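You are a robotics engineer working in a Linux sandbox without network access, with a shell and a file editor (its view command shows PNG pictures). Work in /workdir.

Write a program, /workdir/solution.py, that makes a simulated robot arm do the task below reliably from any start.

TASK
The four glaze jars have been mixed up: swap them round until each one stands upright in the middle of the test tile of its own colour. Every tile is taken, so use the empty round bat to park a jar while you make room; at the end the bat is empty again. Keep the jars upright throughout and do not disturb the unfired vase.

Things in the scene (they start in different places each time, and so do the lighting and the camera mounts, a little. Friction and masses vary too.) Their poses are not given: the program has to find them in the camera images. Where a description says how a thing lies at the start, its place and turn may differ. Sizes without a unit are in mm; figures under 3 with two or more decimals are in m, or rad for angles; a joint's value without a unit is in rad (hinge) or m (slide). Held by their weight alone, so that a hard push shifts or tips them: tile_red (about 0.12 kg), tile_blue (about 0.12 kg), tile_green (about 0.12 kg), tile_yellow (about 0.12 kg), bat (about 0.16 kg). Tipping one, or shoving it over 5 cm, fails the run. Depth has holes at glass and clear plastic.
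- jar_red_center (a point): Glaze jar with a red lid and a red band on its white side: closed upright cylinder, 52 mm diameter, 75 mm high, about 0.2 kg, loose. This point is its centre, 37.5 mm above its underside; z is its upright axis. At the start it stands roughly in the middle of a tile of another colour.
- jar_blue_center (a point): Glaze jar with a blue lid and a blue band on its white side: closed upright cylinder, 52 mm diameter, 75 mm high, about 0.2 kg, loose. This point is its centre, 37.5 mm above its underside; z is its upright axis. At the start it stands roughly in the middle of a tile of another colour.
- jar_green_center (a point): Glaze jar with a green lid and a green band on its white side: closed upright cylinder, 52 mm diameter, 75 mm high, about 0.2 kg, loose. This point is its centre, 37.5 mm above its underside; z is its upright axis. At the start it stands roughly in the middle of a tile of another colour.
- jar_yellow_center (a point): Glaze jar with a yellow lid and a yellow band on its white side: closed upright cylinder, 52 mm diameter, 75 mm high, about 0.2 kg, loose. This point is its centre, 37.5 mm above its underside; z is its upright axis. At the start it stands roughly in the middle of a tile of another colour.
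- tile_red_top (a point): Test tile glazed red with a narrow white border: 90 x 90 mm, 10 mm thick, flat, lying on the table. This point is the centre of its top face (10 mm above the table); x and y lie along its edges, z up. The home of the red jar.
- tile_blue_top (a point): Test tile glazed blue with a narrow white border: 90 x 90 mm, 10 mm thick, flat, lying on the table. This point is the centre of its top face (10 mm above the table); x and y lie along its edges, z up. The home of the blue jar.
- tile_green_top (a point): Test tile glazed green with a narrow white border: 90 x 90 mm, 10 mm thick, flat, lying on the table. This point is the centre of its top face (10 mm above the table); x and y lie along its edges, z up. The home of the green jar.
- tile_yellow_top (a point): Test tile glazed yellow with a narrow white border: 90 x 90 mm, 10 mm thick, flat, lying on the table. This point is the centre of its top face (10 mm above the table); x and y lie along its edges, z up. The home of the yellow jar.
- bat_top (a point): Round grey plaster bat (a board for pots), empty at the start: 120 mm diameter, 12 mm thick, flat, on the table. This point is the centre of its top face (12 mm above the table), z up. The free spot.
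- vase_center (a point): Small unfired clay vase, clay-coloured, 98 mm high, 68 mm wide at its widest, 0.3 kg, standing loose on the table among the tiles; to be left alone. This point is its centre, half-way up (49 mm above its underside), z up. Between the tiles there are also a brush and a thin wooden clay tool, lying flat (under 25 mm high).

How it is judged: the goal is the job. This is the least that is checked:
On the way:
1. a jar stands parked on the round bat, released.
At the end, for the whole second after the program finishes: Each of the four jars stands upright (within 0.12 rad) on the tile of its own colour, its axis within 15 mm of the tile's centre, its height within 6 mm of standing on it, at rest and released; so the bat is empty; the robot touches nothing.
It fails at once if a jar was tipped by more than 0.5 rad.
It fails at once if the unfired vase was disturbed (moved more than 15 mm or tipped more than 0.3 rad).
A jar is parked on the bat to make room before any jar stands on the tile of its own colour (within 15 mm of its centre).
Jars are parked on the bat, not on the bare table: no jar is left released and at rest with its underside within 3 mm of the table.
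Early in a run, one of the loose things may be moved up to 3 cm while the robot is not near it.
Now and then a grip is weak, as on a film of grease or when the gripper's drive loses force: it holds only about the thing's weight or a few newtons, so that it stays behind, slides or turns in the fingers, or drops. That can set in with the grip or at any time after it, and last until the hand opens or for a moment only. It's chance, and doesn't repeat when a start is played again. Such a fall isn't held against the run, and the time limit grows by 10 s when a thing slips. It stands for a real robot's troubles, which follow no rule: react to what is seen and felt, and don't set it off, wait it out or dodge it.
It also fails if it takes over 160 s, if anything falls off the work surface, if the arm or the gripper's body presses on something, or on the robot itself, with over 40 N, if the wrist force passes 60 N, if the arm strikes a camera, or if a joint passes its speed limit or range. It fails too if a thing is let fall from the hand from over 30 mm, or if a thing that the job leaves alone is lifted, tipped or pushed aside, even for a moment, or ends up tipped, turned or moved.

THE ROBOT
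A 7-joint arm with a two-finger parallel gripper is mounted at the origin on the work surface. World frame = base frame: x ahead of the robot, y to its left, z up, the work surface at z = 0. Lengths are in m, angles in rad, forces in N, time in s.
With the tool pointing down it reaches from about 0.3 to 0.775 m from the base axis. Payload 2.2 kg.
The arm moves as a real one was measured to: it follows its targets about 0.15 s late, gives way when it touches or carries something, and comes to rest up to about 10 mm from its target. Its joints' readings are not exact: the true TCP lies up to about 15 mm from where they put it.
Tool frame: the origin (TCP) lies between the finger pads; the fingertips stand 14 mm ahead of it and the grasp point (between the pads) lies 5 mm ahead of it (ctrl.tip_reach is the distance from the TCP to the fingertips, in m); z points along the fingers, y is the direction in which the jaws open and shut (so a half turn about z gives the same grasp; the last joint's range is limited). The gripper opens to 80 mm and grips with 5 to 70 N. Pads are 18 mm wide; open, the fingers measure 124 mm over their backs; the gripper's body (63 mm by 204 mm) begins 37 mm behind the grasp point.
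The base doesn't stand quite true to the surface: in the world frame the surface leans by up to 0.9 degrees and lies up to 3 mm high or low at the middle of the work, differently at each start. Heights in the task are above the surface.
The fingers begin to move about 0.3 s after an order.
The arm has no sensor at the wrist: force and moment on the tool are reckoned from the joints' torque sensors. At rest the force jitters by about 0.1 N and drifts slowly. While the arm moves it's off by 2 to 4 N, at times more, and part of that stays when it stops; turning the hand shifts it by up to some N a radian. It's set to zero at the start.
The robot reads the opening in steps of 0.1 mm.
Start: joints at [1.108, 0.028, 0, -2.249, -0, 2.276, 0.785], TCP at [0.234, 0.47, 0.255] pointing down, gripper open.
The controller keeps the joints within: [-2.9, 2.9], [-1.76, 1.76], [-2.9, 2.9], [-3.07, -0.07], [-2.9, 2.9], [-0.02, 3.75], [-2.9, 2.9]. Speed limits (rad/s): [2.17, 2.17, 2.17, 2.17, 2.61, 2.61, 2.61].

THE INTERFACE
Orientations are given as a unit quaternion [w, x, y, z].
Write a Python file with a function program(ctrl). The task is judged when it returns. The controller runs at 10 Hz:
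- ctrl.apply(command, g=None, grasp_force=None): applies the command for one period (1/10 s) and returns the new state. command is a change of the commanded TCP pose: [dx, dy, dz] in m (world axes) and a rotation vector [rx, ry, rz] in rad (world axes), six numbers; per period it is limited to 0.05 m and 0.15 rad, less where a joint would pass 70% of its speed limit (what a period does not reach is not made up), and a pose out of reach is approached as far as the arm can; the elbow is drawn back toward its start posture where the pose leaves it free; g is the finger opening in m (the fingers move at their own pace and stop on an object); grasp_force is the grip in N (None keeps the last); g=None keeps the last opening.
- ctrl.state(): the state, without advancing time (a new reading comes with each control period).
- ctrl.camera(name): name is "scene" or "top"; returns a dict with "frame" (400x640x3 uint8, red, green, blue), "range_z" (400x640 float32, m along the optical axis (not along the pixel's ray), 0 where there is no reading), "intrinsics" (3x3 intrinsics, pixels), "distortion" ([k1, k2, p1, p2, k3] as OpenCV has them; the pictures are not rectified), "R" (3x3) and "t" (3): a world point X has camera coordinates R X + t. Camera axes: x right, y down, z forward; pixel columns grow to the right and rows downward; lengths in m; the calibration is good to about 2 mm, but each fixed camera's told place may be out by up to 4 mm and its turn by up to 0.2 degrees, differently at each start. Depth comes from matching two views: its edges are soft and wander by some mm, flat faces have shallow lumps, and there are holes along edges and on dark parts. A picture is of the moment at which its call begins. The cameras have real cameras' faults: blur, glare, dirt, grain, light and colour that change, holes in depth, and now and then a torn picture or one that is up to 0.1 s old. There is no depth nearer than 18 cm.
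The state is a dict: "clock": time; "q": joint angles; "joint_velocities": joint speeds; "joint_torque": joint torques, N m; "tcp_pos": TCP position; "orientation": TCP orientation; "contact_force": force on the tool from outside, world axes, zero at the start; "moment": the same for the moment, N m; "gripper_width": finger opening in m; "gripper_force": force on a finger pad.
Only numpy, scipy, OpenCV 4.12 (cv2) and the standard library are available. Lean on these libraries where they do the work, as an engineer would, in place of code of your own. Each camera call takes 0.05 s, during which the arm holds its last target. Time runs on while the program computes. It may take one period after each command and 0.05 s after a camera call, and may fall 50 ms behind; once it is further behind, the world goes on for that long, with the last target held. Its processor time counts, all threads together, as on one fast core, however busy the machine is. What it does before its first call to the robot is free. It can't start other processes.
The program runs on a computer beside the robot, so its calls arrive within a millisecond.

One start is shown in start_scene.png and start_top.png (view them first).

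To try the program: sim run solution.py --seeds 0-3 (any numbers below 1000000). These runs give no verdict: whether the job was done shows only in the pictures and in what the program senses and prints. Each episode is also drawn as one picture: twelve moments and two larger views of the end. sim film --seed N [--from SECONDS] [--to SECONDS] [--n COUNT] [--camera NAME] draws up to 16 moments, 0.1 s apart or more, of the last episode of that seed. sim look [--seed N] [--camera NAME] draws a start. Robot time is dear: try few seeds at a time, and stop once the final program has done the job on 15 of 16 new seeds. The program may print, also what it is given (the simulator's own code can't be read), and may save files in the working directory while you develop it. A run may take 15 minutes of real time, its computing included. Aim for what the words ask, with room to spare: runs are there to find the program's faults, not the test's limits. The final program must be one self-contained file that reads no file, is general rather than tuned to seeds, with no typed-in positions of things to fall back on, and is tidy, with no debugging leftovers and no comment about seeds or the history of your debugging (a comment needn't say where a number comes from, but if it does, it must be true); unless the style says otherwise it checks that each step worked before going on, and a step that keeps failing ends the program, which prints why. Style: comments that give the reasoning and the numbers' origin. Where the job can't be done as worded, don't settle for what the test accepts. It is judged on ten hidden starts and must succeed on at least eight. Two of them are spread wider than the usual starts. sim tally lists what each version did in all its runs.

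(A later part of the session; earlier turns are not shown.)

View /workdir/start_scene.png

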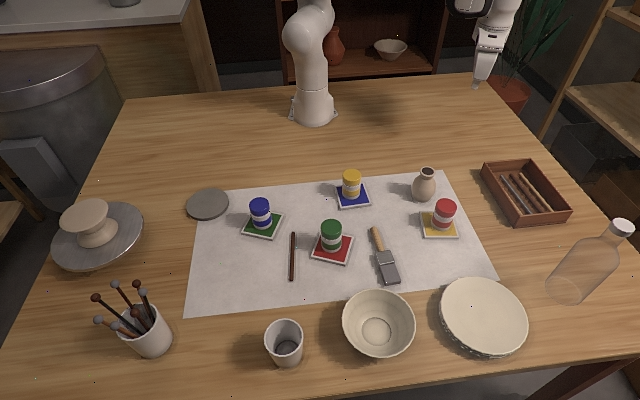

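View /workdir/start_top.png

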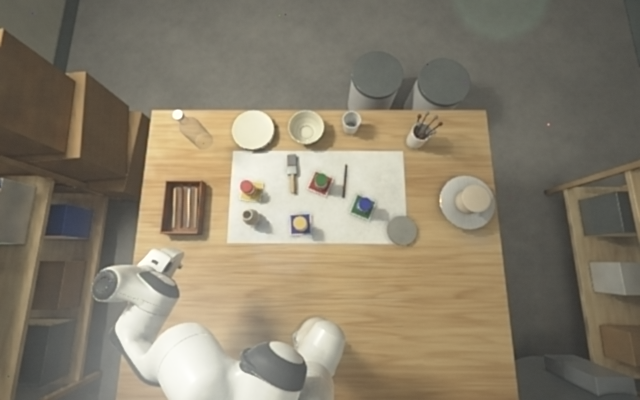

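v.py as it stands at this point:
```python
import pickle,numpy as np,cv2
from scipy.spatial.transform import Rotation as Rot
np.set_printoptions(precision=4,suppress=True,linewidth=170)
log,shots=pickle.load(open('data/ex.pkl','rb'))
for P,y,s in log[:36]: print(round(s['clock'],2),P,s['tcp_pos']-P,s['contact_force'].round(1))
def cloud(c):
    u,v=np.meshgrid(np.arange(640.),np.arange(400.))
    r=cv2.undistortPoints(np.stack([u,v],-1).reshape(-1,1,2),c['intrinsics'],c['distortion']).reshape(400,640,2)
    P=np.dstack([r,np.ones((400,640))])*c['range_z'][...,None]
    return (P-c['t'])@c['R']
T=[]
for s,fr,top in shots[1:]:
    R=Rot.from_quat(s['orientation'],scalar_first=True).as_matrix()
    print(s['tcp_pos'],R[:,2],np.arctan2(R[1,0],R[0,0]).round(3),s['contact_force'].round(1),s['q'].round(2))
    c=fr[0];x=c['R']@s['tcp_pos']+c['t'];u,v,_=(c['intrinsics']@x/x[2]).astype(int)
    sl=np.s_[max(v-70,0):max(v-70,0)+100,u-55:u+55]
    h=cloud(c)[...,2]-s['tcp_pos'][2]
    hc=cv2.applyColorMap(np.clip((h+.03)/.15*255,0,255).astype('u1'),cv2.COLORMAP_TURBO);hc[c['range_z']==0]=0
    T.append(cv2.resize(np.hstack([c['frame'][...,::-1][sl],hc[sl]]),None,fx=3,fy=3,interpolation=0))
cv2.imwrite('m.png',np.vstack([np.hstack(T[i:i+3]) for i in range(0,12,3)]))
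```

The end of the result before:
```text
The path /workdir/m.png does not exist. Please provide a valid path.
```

```bash
cd /workdir; ls -l data/ex.pkl; cat > sal.py <<'E'
import pickle
u=pickle._Unpickler(open('data/ex.pkl','rb'))
try:u.load()
except Exception as e:print(e)
M=list(u.memo.values())
log=[m for m in M if isinstance(m,list) and len(m)>100][0]
shots=[m for m in M if isinstance(m,tuple) and len(m)==3 and isinstance(m[0],dict) and 'clock' in m[0]]
print(len(log),len(shots)); pickle.dump((log,shots),open('data/ex2.pkl','wb'))
E
python3 sal.py; sed -i 's/ex.pkl/ex2.pkl/; s/^cv2.imwrite/T+=[T[0]*0]*12\ncv2.imwrite/' v.py; python3 v.py
```

View /workdir/m.png

```text
-rw-r--r-- 1 agent agent 67108864 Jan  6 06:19 data/ex.pkl

306 9
0.3 [0.2343 0.469  0.2544] [-0.0002  0.0003  0.0001] [-0.1  0.   0. ]
0.4 [0.2354 0.4671 0.2541] [-0.0013  0.0021  0.0004] [-0.1 -0.   0.1]
0.5 [0.2382 0.4625 0.2531] [-0.0038  0.0063  0.0011] [-0.5 -0.3  0.4]
0.6 [0.2432 0.4543 0.2515] [-0.0068  0.0121  0.0014] [-1.4  0.1 -0.1]
0.7 [0.2507 0.4421 0.249 ] [-0.0095  0.0189  0.0009] [-0.8  0.2 -0.5]
0.8 [0.2608 0.4255 0.2457] [-0.0118  0.0258  0.0001] [-1.   1.2 -1. ]
0.9 [0.2735 0.4047 0.2415] [-0.0141  0.0321  0.0003] [-1.2  1.1 -1.9]
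1.0 [0.2886 0.3798 0.2365] [-0.0164  0.0378  0.0015] [-1.1  0.9 -1.4]
1.1 [0.3059 0.3515 0.2308] [-0.0187  0.0426  0.0029] [-1.3  1.2 -0.5]
1.2 [0.3249 0.3203 0.2245] [-0.0209  0.0461  0.0039] [-2.2  0.3 -1.6]
1.3 [0.3452 0.2869 0.2178] [-0.0226  0.0481  0.0047] [-0.2  1.6 -1.3]
1.4 [0.3664 0.2522 0.2108] [-0.024   0.0489  0.0054] [-0.5  0.2 -1. ]
1.5 [0.3878 0.217  0.2037] [-0.0253  0.0486  0.006 ] [-1.2 -0.3 -0.5]
1.6 [0.4089 0.1823 0.1967] [-0.0267  0.0473  0.0072] [ 0.  -1.  -1.7]
1.7 [0.4293 0.149  0.19  ] [-0.0289  0.0448  0.0103] [-1.  -0.4 -0.9]
1.8 [0.4483 0.1177 0.1837] [-0.0303  0.041   0.0129] [ 0.  -1.2 -1. ]
1.9 [0.4655 0.0894 0.178 ] [-0.0316  0.0358  0.0133] [-0.9 -0.7 -1.2]
2.0 [0.4807 0.0646 0.173 ] [-0.0308  0.0309  0.0129] [-0.5 -1.3 -0.9]
2.1 [0.4933 0.0438 0.1688] [-0.0282  0.0264  0.0121] [-1.2 -1.4 -1.7]
2.2 [0.5034 0.0272 0.1655] [-0.0245  0.0216  0.0106] [-1.2  0.3 -1.6]
2.3 [0.5109 0.0149 0.163 ] [-0.0202  0.0163  0.0084] [-0.9 -1.  -0.7]
2.4 [0.5159 0.0067 0.1614] [-0.0158  0.0105  0.0062] [ 0.  -2.1 -1.6]
2.5 [0.5187 0.0021 0.1604] [-0.0115  0.0048  0.0043] [-0.1 -0.9 -1.3]
2.6 [0.5198 0.0003 0.1601] [-0.0081  0.0009  0.0027] [-0.2 -0.2 -0.8]
2.7 [0.52 0.   0.16] [-0.0057 -0.0009  0.0016] [-1.7 -1.  -1.8]
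2.8 [0.52 0.   0.16] [-0.0047 -0.0009  0.0012] [-1.3 -1.5 -1.2]
2.9 [0.52 0.   0.16] [-0.0044 -0.0004  0.0011] [-0.7 -1.8 -0.6]
3.0 [0.52 0.   0.16] [-0.0043 -0.      0.0009] [-0.8 -1.9 -1.2]
3.1 [0.52 0.   0.16] [-0.0042  0.0001  0.0007] [-0.5 -2.  -1. ]
3.2 [0.52 0.   0.16] [-0.0041  0.0002  0.0005] [-0.2 -2.  -0.9]
3.3 [0.52 0.   0.16] [-0.004   0.0004  0.0003] [-0.5 -2.3 -1. ]
3.4 [0.52 0.   0.16] [-0.0039  0.0006  0.0002] [-0.8 -2.5 -1.1]
3.5 [0.52 0.   0.16] [-0.0038  0.0008  0.    ] [-0.5 -2.6 -0.9]
3.8 [0.52 0.   0.16] [-0.0036  0.0009 -0.0002] [-1.  -2.3 -1.1]
3.9 [0.52 0.   0.16] [-0.0036  0.0011 -0.0002] [-1.1 -2.2 -1.1]
4.0 [0.52 0.   0.16] [-0.0035  0.0017 -0.0004] [-0.5 -1.8 -1.1]
[0.5163 0.001  0.1598] [-0.0087  0.0027 -1.    ] 0.003 [-0.9 -2.5 -0.9] [ 0.29  0.19 -0.28 -2.33  0.09  2.5   0.72]
[0.5174 0.0019 0.1584] [-0.0115  0.006  -0.9999] 0.483 [ 0.4 -0.9 -1.4] [ 0.11  0.19 -0.11 -2.33  0.04  2.5   0.27]
[0.5177 0.002  0.1583] [-0.0119  0.0059 -0.9999] 0.98 [-0.6 -1.4 -1.2] [ 0.03  0.19 -0.03 -2.33  0.02  2.5  -0.21]
[0.5177 0.002  0.1583] [-0.0119  0.007  -0.9999] 1.55 [-0.9 -0.5 -0.4] [-0.02  0.19  0.02 -2.33  0.    2.5  -0.77]
[0.5178 0.002  0.1585] [-0.0115  0.0079 -0.9999] 2.281 [-1.2 -0.4 -1.6] [-0.06  0.19  0.06 -2.33 -0.01  2.5  -1.49]
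[0.5179 0.002  0.1587] [-0.0111  0.0084 -0.9999] 3.121 [-2.3 -1.  -1.7] [-0.09  0.19  0.09 -2.33 -0.01  2.5  -2.32]
[0.5181 0.0004 0.1594] [-0.0092 -0.0005 -1.    ] -0.699 [-0.4 -1.5 -1. ] [ 0.15  0.19 -0.15 -2.33  0.05  2.5   1.45]
[ 0.4477 -0.2762  0.161 ] [ 0.0011  0.0007 -1.    ] 0.073 [ 0.8 -0.7 -1.2] [-0.42  0.2  -0.13 -2.31  0.05  2.51  0.13]
```

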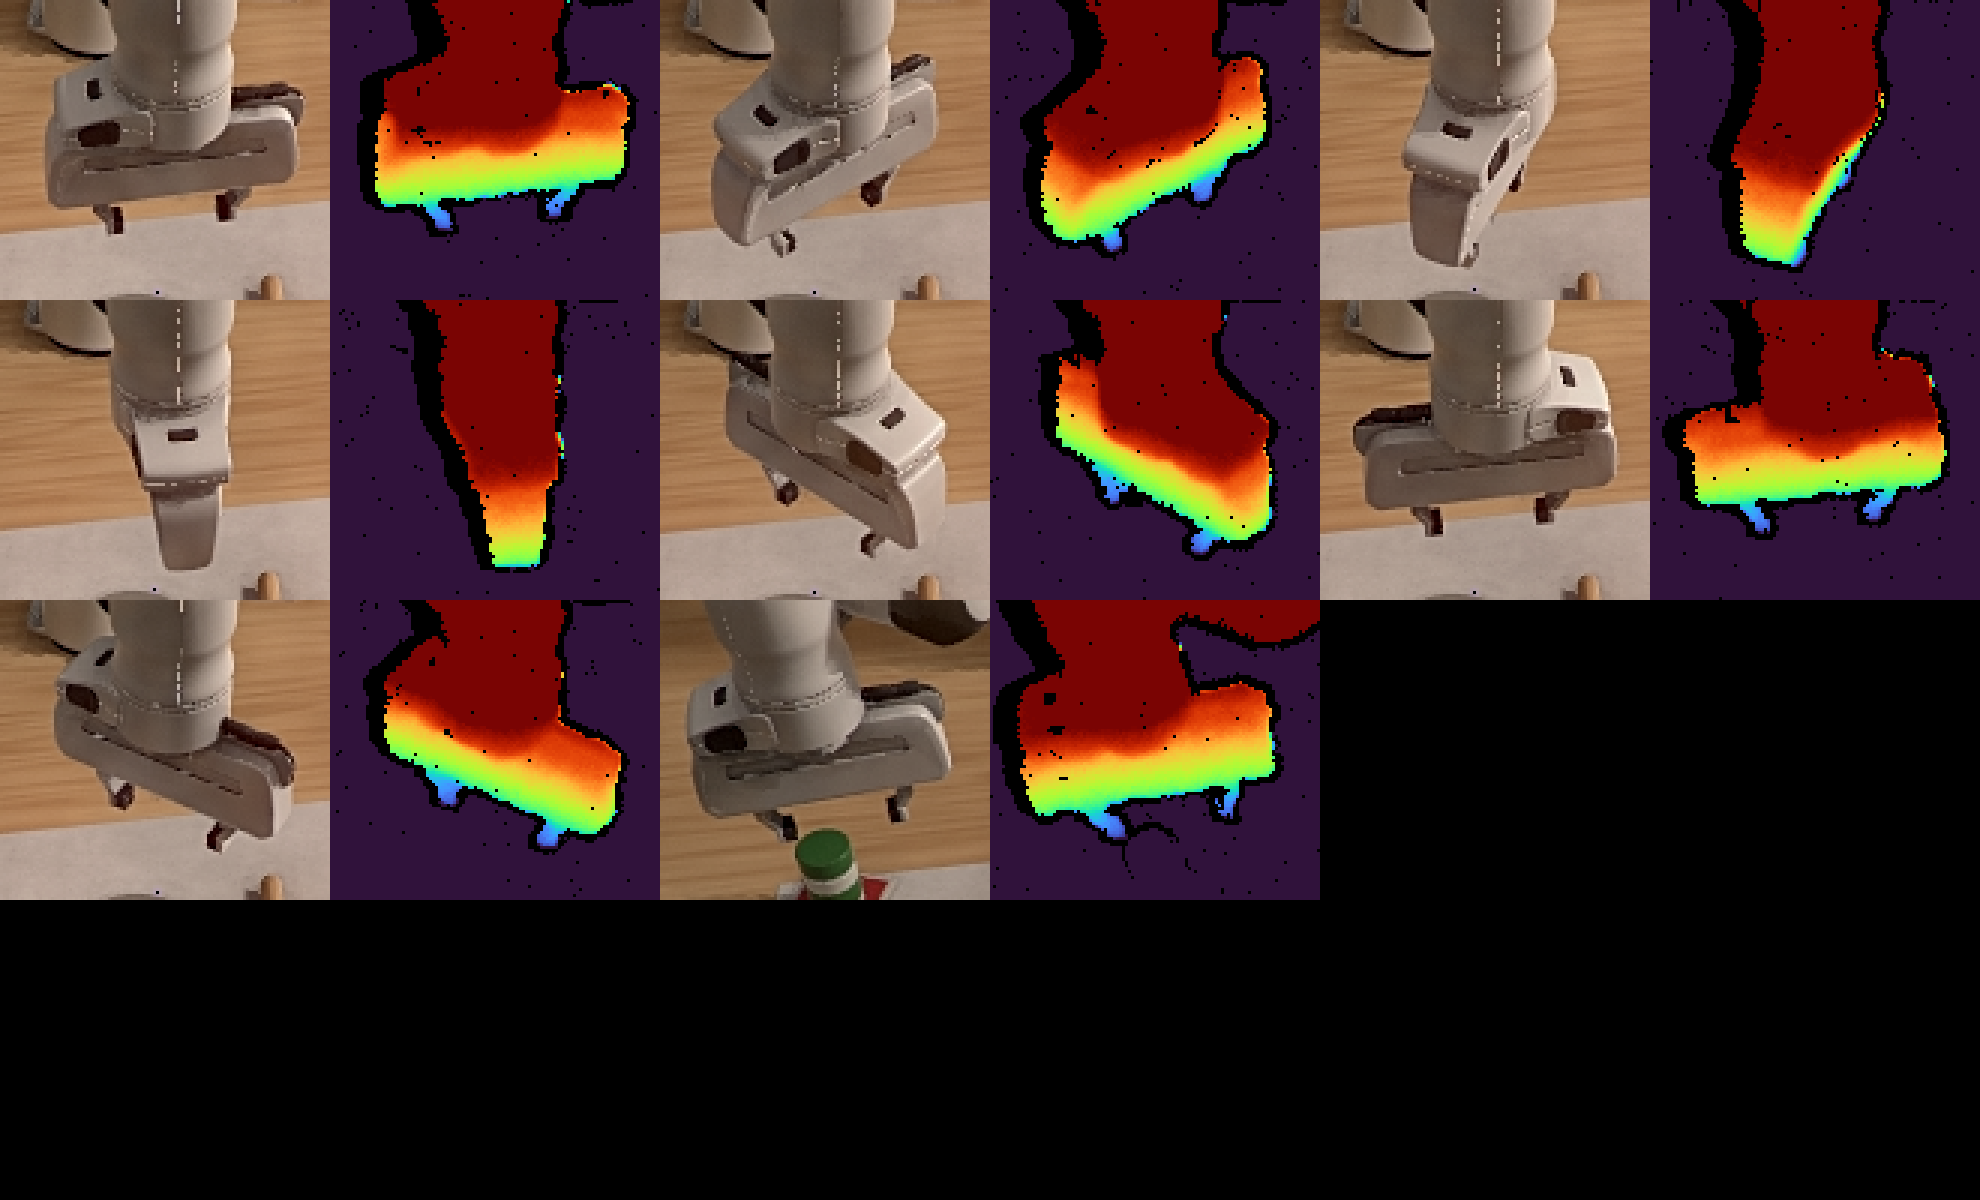

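```bash
cd /workdir; cat > h.py <<'E'
import pickle,numpy as np,cv2
from scipy.spatial.transform import Rotation as Rot
from scipy.spatial import cKDTree
np.set_printoptions(precision=4,suppress=True,linewidth=170)
log,shots=pickle.load(open('data/ex2.pkl','rb'))
def cloud(c,z=None):
    u,v=np.meshgrid(np.arange(640.),np.arange(400.))
    r=cv2.undistortPoints(np.stack([u,v],-1).reshape(-1,1,2),c['intrinsics'],c['distortion']).reshape(400,640,2)
    P=np.dstack([r,np.ones((400,640))])*(c['range_z'] if z is None else z)[...,None]
    return (P-c['t'])@c['R']
fr=shots[1][1];a,b=fr[0]['range_z'],fr[2]['range_z'];m=(a>0)&(b>0);m[:180]=0;m[300:]=0;m[:,:180]=0;m[:,450:]=0
print('temporal',np.median(abs(a-b)[m])*1.48/1.41); b=shots[2][1][0]['range_z'];print(np.median(abs(a-b)[m&(b>0)])*1.48/1.41)
C=[]
for s,fr,top in shots[1:8]:
    R=Rot.from_quat(s['orientation'],scalar_first=True).as_matrix()
    P=np.vstack([cloud(c)[c['range_z']>0] for c in fr])-s['tcp_pos']
    P=P[(np.hypot(P[:,0],P[:,1])<.13)&(P[:,2]>-.04)&(P[:,2]<.2)]
    C.append((R,P))
# wrist cylinder
from scipy.optimize import least_squares
for R,P in C:
  o=[]
  for z0,z1 in((.135,.16),(.16,.19)):
    Q=P[(P[:,2]>z0)&(P[:,2]<z1)&(np.hypot(P[:,0],P[:,1])<.06)]
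    o.append(least_squares(lambda p:np.hypot(*(Q[:,:2]-p[:2]).T)-p[2],[0,0,.04],loss='cauchy',f_scale=.002).x)
  print(o)
def cost(d):
    L=[((P-[*d,0])@R)[(P[:,2]<.1)][::4] for R,P in C];r=[]
    for i in range(len(L)):
        O=np.vstack(L[:i]+L[i+1:]+[l*[-1,1,1] for l in L]); r.append(np.minimum(cKDTree(O).query(L[i],k=8)[0].mean(1),.006).mean())
    return np.mean(r)
from scipy.optimize import minimize
d=minimize(cost,[0,0],method='Nelder-Mead',options=dict(initial_simplex=[[0,0],[.005,0],[0,.005]],xatol=1e-4)).x;print(d)
L=np.vstack([((P-[*d,0])@R) for R,P in C]); np.save('data/hand.npy',L)
def plot(Q,a,b):
    im=np.full((900,960,3),255,'u1')
    for k in range(-200,130,10):
        cv2.line(im,(480+k*4,0),(480+k*4,900),(255,180,180) if k%50 else (255,0,0));cv2.line(im,(0,720+k*4),(960,720+k*4),(255,180,180) if k%50 else (255,0,0))
    u=(480+Q[:,a]*4000).astype(int);v=(720+Q[:,b]*4000).astype(int);ok=(u>0)&(u<959)&(v>0)&(v<899);im[v[ok],u[ok]]=0;im[v[ok]+1,u[ok]]=0
    return im
s=L[(L[:,2]<-.045)&(L[:,2]>-.07)].copy();s[:,0]-=.08
cv2.imwrite('m.png',np.vstack([np.hstack([plot(L,1,2),plot(L[(L[:,1]>.03)],0,2)]),np.hstack([plot(s,1,0),plot(L[abs(L[:,1])<.025],0,2)])]))
E
python3 h.py
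```

View /workdir/m.png

```text
temporal 0.0023605614
0.0023802689
[array([-0.0031,  0.0008,  0.0419]), array([-0.0024,  0.0007,  0.0388])]
[array([-0.0017, -0.0005,  0.041 ]), array([-0.0011, -0.0011,  0.0385])]
[array([-0.0018, -0.0004,  0.0415]), array([-0.0027, -0.0003,  0.0402])]
[array([-0.0019, -0.0005,  0.0411]), array([-0.0011, -0.0005,  0.0383])]
[array([-0.0027,  0.0001,  0.0421]), array([-0.0019, -0.0007,  0.0392])]
[array([-0.0034, -0.0001,  0.0427]), array([-0.0014, -0.0008,  0.0388])]
[array([-0.0037,  0.0015,  0.0427]), array([-0.0025,  0.0015,  0.0394])]
[-0.0084  0.0022]
```

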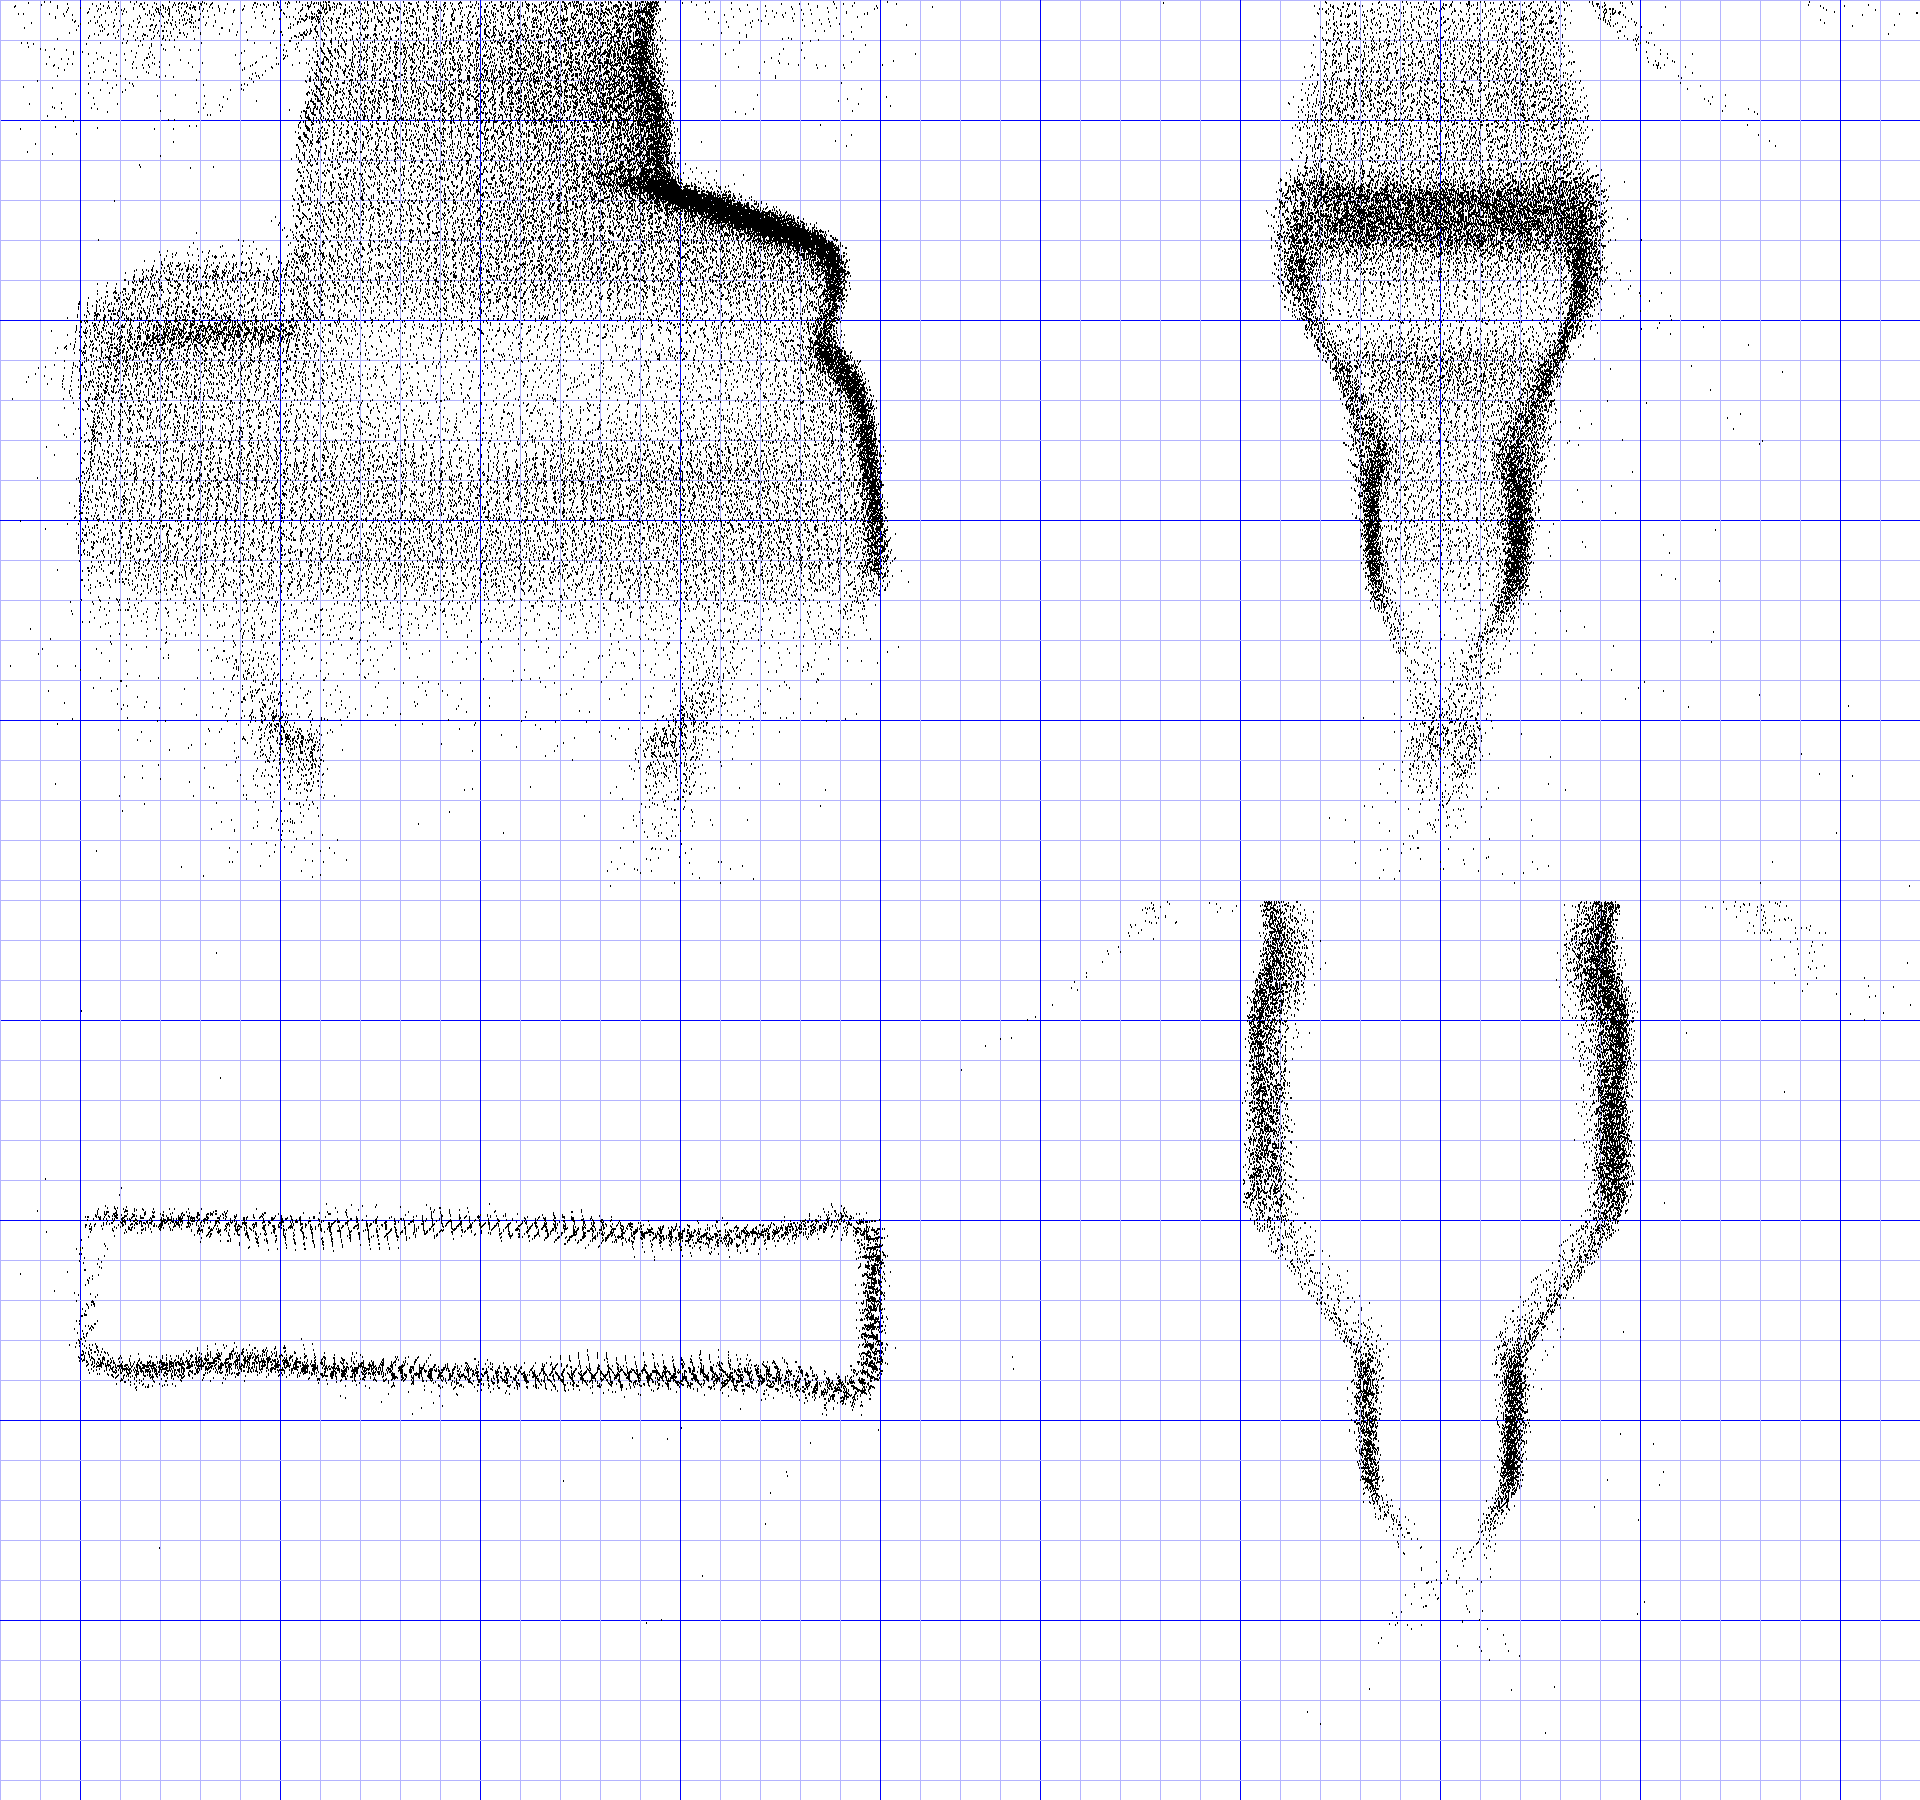

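```bash
cd /workdir; cat > m.py <<'E'
import pickle,numpy as np,cv2
from scipy import ndimage as ni
from scipy.optimize import least_squares
np.set_printoptions(precision=4,suppress=True,linewidth=170)
L=np.load('data/hand.npy');x,y,z=L.T
for z0 in np.arange(-.075,-.025,.005):
    m=(z>z0)&(z<z0+.005);print(round(z0,3),m.sum(),np.median(abs(x[m&(abs(y)<.085)])).round(4),np.median(y[m&(abs(x)<.012)&(y>.08)]).round(4))
for z0 in np.arange(-.17,-.09,.01):
    m=(z>z0)&(z<z0+.01)&(y<.015)&(y>-.045)&(np.hypot(x,y)<.06);print(round(z0,3),np.median(np.hypot(x,y)[m]).round(4))
m=(y>.055)&(y<.082)&(abs(x)<.025)&(z<-.11)&(z>-.15);print(np.polyfit(y[m],z[m],1))
m=(y<-.055)&(y>-.085)&(abs(x)<.015)&(z<-.085)&(z>-.15);print(np.percentile(z[m],[10,30,50,70,90]))
V=[];J=[];T=[]
for i in range(10):
    d=pickle.load(open(f'data/s{i}.pkl','rb'));c=d[0]['scene']
    Z=np.array([f['scene']['range_z'] for f in d]);Z=Z.sum(0)/np.maximum((Z>0).sum(0),1);im=np.mean([f['scene']['frame'] for f in d],0)
    u,v=np.meshgrid(np.arange(640.),np.arange(400.))
    r=cv2.undistortPoints(np.stack([u,v],-1).reshape(-1,1,2),c['intrinsics'],c['distortion']).reshape(400,640,2)
    ray=np.dstack([r,np.ones((400,640))])@c['R'];o=-c['R'].T@c['t'];P=o+ray*Z[...,None]
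    m=(Z>0)&(abs(P[...,2])<.02)&(P[...,0]>.3)&(P[...,0]<.75)&(abs(P[...,1])<.4)
    Q=P[m];A=np.c_[Q[:,:2],np.ones(len(Q))];w=np.ones(len(Q),bool)
    for _ in range(6):
        k=np.linalg.lstsq(A[w],Q[w,2],rcond=None)[0];r=Q[:,2]-A@k;w=abs(r)<2.5*r[w].std()
    h=P[...,2]-P[...,0]*k[0]-P[...,1]*k[1]-k[2]
    lab,n=ni.label((Z>0)&(h>.078)&(h<.11)&(P[...,0]>.3)&(P[...,0]<.75)&(abs(P[...,1])<.42))
    for l in range(1,n+1):
        m=lab==l
        if m.sum()<60: continue
        top=np.percentile(h[m],70);m&=h>top-.005;cc=P[m].mean(0);rad=np.hypot(P[...,0]-cc[0],P[...,1]-cc[1])
        col=np.median(im[m],0);lg=np.log(col+8)
        print(i,cc[:2],np.hypot(*cc[:2]).round(3),top.round(4),col.round(),(lg-lg.mean()).round(2))
        s=(rad<.045)&(Z>0)
        (V if top>.092 else J).append(np.c_[rad[s],h[s]])
        if top<.092 and i in(1,4,8):
            th,zz=np.meshgrid(np.linspace(-1.2,1.2,60)+np.arctan2(*(o-cc)[1::-1]),np.arange(.085,-.015,-.00025))
            X=np.dstack([cc[0]+.026*np.cos(th),cc[1]+.026*np.sin(th),zz+.01+cc[0]*k[0]+cc[1]*k[1]+k[2]])
            uv=cv2.projectPoints(X.reshape(-1,3),cv2.Rodrigues(c['R'])[0],c['t'],c['intrinsics'],c['distortion'])[0].reshape(400,60,2).astype('f4')
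            T.append(cv2.remap(im.astype('u1')[...,::-1],uv,None,1))
im=np.full((400,500,3),255,'u1')
for S,o in((V,0),(J,250)):
    S=np.vstack(S);im[np.clip(399-(S[:,1]*4000).astype(int),0,399),(S[:,0]*4000).astype(int)+o]=0
im=np.hstack([im]+T);im[39::40,::3]=(255,0,0);im[::3,:240:40]=(255,0,0);im[::3,250:500:40]=(255,0,0)
cv2.imwrite('m.png',cv2.resize(im,None,fx=1.5,fy=1.5))
E
python3 m.py
```

View /workdir/m.png

```text
-0.075 1507 0.0183 0.0965
-0.07 1790 0.0173 0.0972
-0.065 2177 0.0177 0.0979
-0.06 2118 0.0181 0.098
-0.055 2041 0.0183 0.0988
-0.05 1973 0.018 0.0989
-0.045 1849 0.0179 0.0993
-0.04 1657 0.0175 0.0992
-0.035 1108 0.0166 0.0976
-0.03 587 0.0144 0.0927
-0.17 0.0422
-0.16 0.0445
-0.15 0.0461
-0.14 0.0457
-0.13 0.0453
-0.12 0.0454
-0.11 0.0452
-0.1 0.0423
-0.09 0.0371
[ 0.3545 -0.1494]
[-0.1124 -0.1078 -0.1019 -0.0983 -0.0959]
0 [0.4061 0.3371] 0.528 0.085 [200. 166.  76.] [ 0.36  0.18 -0.54]
0 [ 0.4646 -0.2859] 0.545 0.084 [ 42.  46. 113.] [-0.32 -0.24  0.56]
0 [0.5872 0.094 ] 0.595 0.0835 [59. 96. 55.] [-0.13  0.31 -0.18]
0 [0.657  0.2586] 0.706 0.0973 [85. 76. 68.] [ 0.1   0.   -0.11]
0 [ 0.6158 -0.3342] 0.701 0.0845 [132.  46.  41.] [ 0.67 -0.29 -0.38]
1 [0.4046 0.1854] 0.445 0.0834 [ 30.  36. 100.] [-0.4  -0.24  0.64]
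1 [ 0.3758 -0.2635] 0.459 0.0837 [107.  31.  28.] [ 0.75 -0.34 -0.41]
1 [0.4862 0.0852] 0.494 0.0965 [40. 36. 29.] [ 0.12  0.02 -0.14]
1 [0.5965 0.1071] 0.606 0.084 [154. 133.  59.] [ 0.34  0.2  -0.54]
1 [ 0.5948 -0.3047] 0.668 0.0855 [37. 77. 36.] [-0.21  0.43 -0.22]
2 [0.3992 0.2381] 0.465 0.085 [ 42.  42. 113.] [-0.29 -0.3   0.59]
2 [ 0.4299 -0.0132] 0.43 0.0853 [163. 139.  54.] [ 0.39  0.24 -0.63]
2 [ 0.4545 -0.3001] 0.545 0.0846 [40. 80. 38.] [-0.18  0.42 -0.24]
2 [0.5566 0.1631] 0.58 0.0839 [135.  42.  37.] [ 0.74 -0.32 -0.42]
2 [ 0.5186 -0.2024] 0.557 0.0968 [48. 42. 33.] [ 0.14  0.02 -0.17]
3 [0.4305 0.1516] 0.456 0.0851 [ 52.  54. 132.] [-0.29 -0.26  0.56]
3 [ 0.4326 -0.2649] 0.507 0.0964 [58. 46. 39.] [ 0.18 -0.02 -0.16]
3 [0.5409 0.2941] 0.616 0.0824 [60. 97. 54.] [-0.11  0.32 -0.2 ]
3 [ 0.5461 -0.1804] 0.575 0.085 [188. 150.  66.] [ 0.4   0.19 -0.58]
3 [ 0.708  -0.0845] 0.713 0.0843 [152.  56.  53.] [ 0.62 -0.29 -0.34]
4 [0.4043 0.338 ] 0.527 0.0837 [184. 140.  56.] [ 0.45  0.2  -0.65]
4 [ 0.4003 -0.3047] 0.503 0.0831 [48. 74. 32.] [-0.02  0.36 -0.35]
4 [0.6239 0.2902] 0.688 0.0839 [ 77.  55. 116.] [-0.02 -0.33  0.35]
4 [ 0.6239 -0.2778] 0.683 0.0855 [139.  39.  35.] [ 0.79 -0.35 -0.44]
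4 [ 0.6652 -0.0347] 0.666 0.0978 [74. 46. 35.] [ 0.35 -0.07 -0.29]
5 [0.4683 0.2211] 0.518 0.0839 [133. 104.  60.] [ 0.32  0.09 -0.41]
5 [ 0.413 -0.254] 0.485 0.0843 [42. 69. 34.] [-0.08  0.35 -0.27]
5 [0.5356 0.0094] 0.536 0.0835 [33. 33. 71.] [-0.22 -0.22  0.44]
5 [0.6663 0.2651] 0.717 0.0826 [178. 107.  98.] [ 0.35 -0.14 -0.21]
5 [ 0.6961 -0.2288] 0.733 0.0975 [56. 45. 36.] [ 0.18 -0.   -0.18]
6 [0.4479 0.2494] 0.513 0.0976 [49. 38. 29.] [ 0.21  0.01 -0.22]
6 [ 0.4591 -0.344 ] 0.574 0.0848 [152. 118.  44.] [ 0.45  0.22 -0.67]
6 [ 0.54   -0.2356] 0.589 0.085 [126.  36.  32.] [ 0.78 -0.33 -0.44]
6 [ 0.593  -0.1188] 0.605 0.085 [59. 86. 50.] [-0.07  0.28 -0.21]
6 [0.6677 0.1331] 0.681 0.0848 [ 40.  43. 112.] [-0.32 -0.27  0.59]
7 [ 0.4509 -0.0318] 0.452 0.0954 [46. 35. 31.] [ 0.18 -0.04 -0.14]
7 [0.514  0.3173] 0.604 0.0837 [160. 124.  58.] [ 0.39  0.15 -0.55]
7 [0.537  0.1648] 0.562 0.085 [125.  42.  41.] [ 0.66 -0.31 -0.35]
7 [ 0.504  -0.1425] 0.524 0.0846 [36. 64. 32.] [-0.13  0.37 -0.24]
7 [0.6171 0.0061] 0.617 0.0837 [40. 43. 99.] [-0.28 -0.23  0.51]
8 [ 0.4112 -0.3018] 0.51 0.0828 [ 60. 105.  56.] [-0.15  0.36 -0.21]
8 [ 0.4712 -0.1043] 0.483 0.084 [174.  55.  54.] [ 0.72 -0.35 -0.37]
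8 [0.6074 0.2828] 0.67 0.084 [ 72.  73. 156.] [-0.24 -0.23  0.48]
8 [0.6449 0.0009] 0.645 0.0984 [73. 60. 54.] [ 0.15 -0.02 -0.12]
8 [ 0.605 -0.292] 0.672 0.0836 [209. 170.  79.] [ 0.37  0.17 -0.54]
9 [0.5267 0.2654] 0.59 0.0845 [ 38.  41. 120.] [-0.36 -0.3   0.66]
9 [0.5432 0.0091] 0.543 0.0843 [150.  38.  34.] [ 0.86 -0.38 -0.47]
9 [ 0.5416 -0.3614] 0.651 0.0844 [50. 82. 39.] [-0.08  0.37 -0.28]
9 [0.661  0.1402] 0.676 0.0848 [202. 154.  60.] [ 0.46  0.2  -0.66]
9 [ 0.6604 -0.2121] 0.694 0.0976 [70. 56. 47.] [ 0.18 -0.02 -0.17]
```

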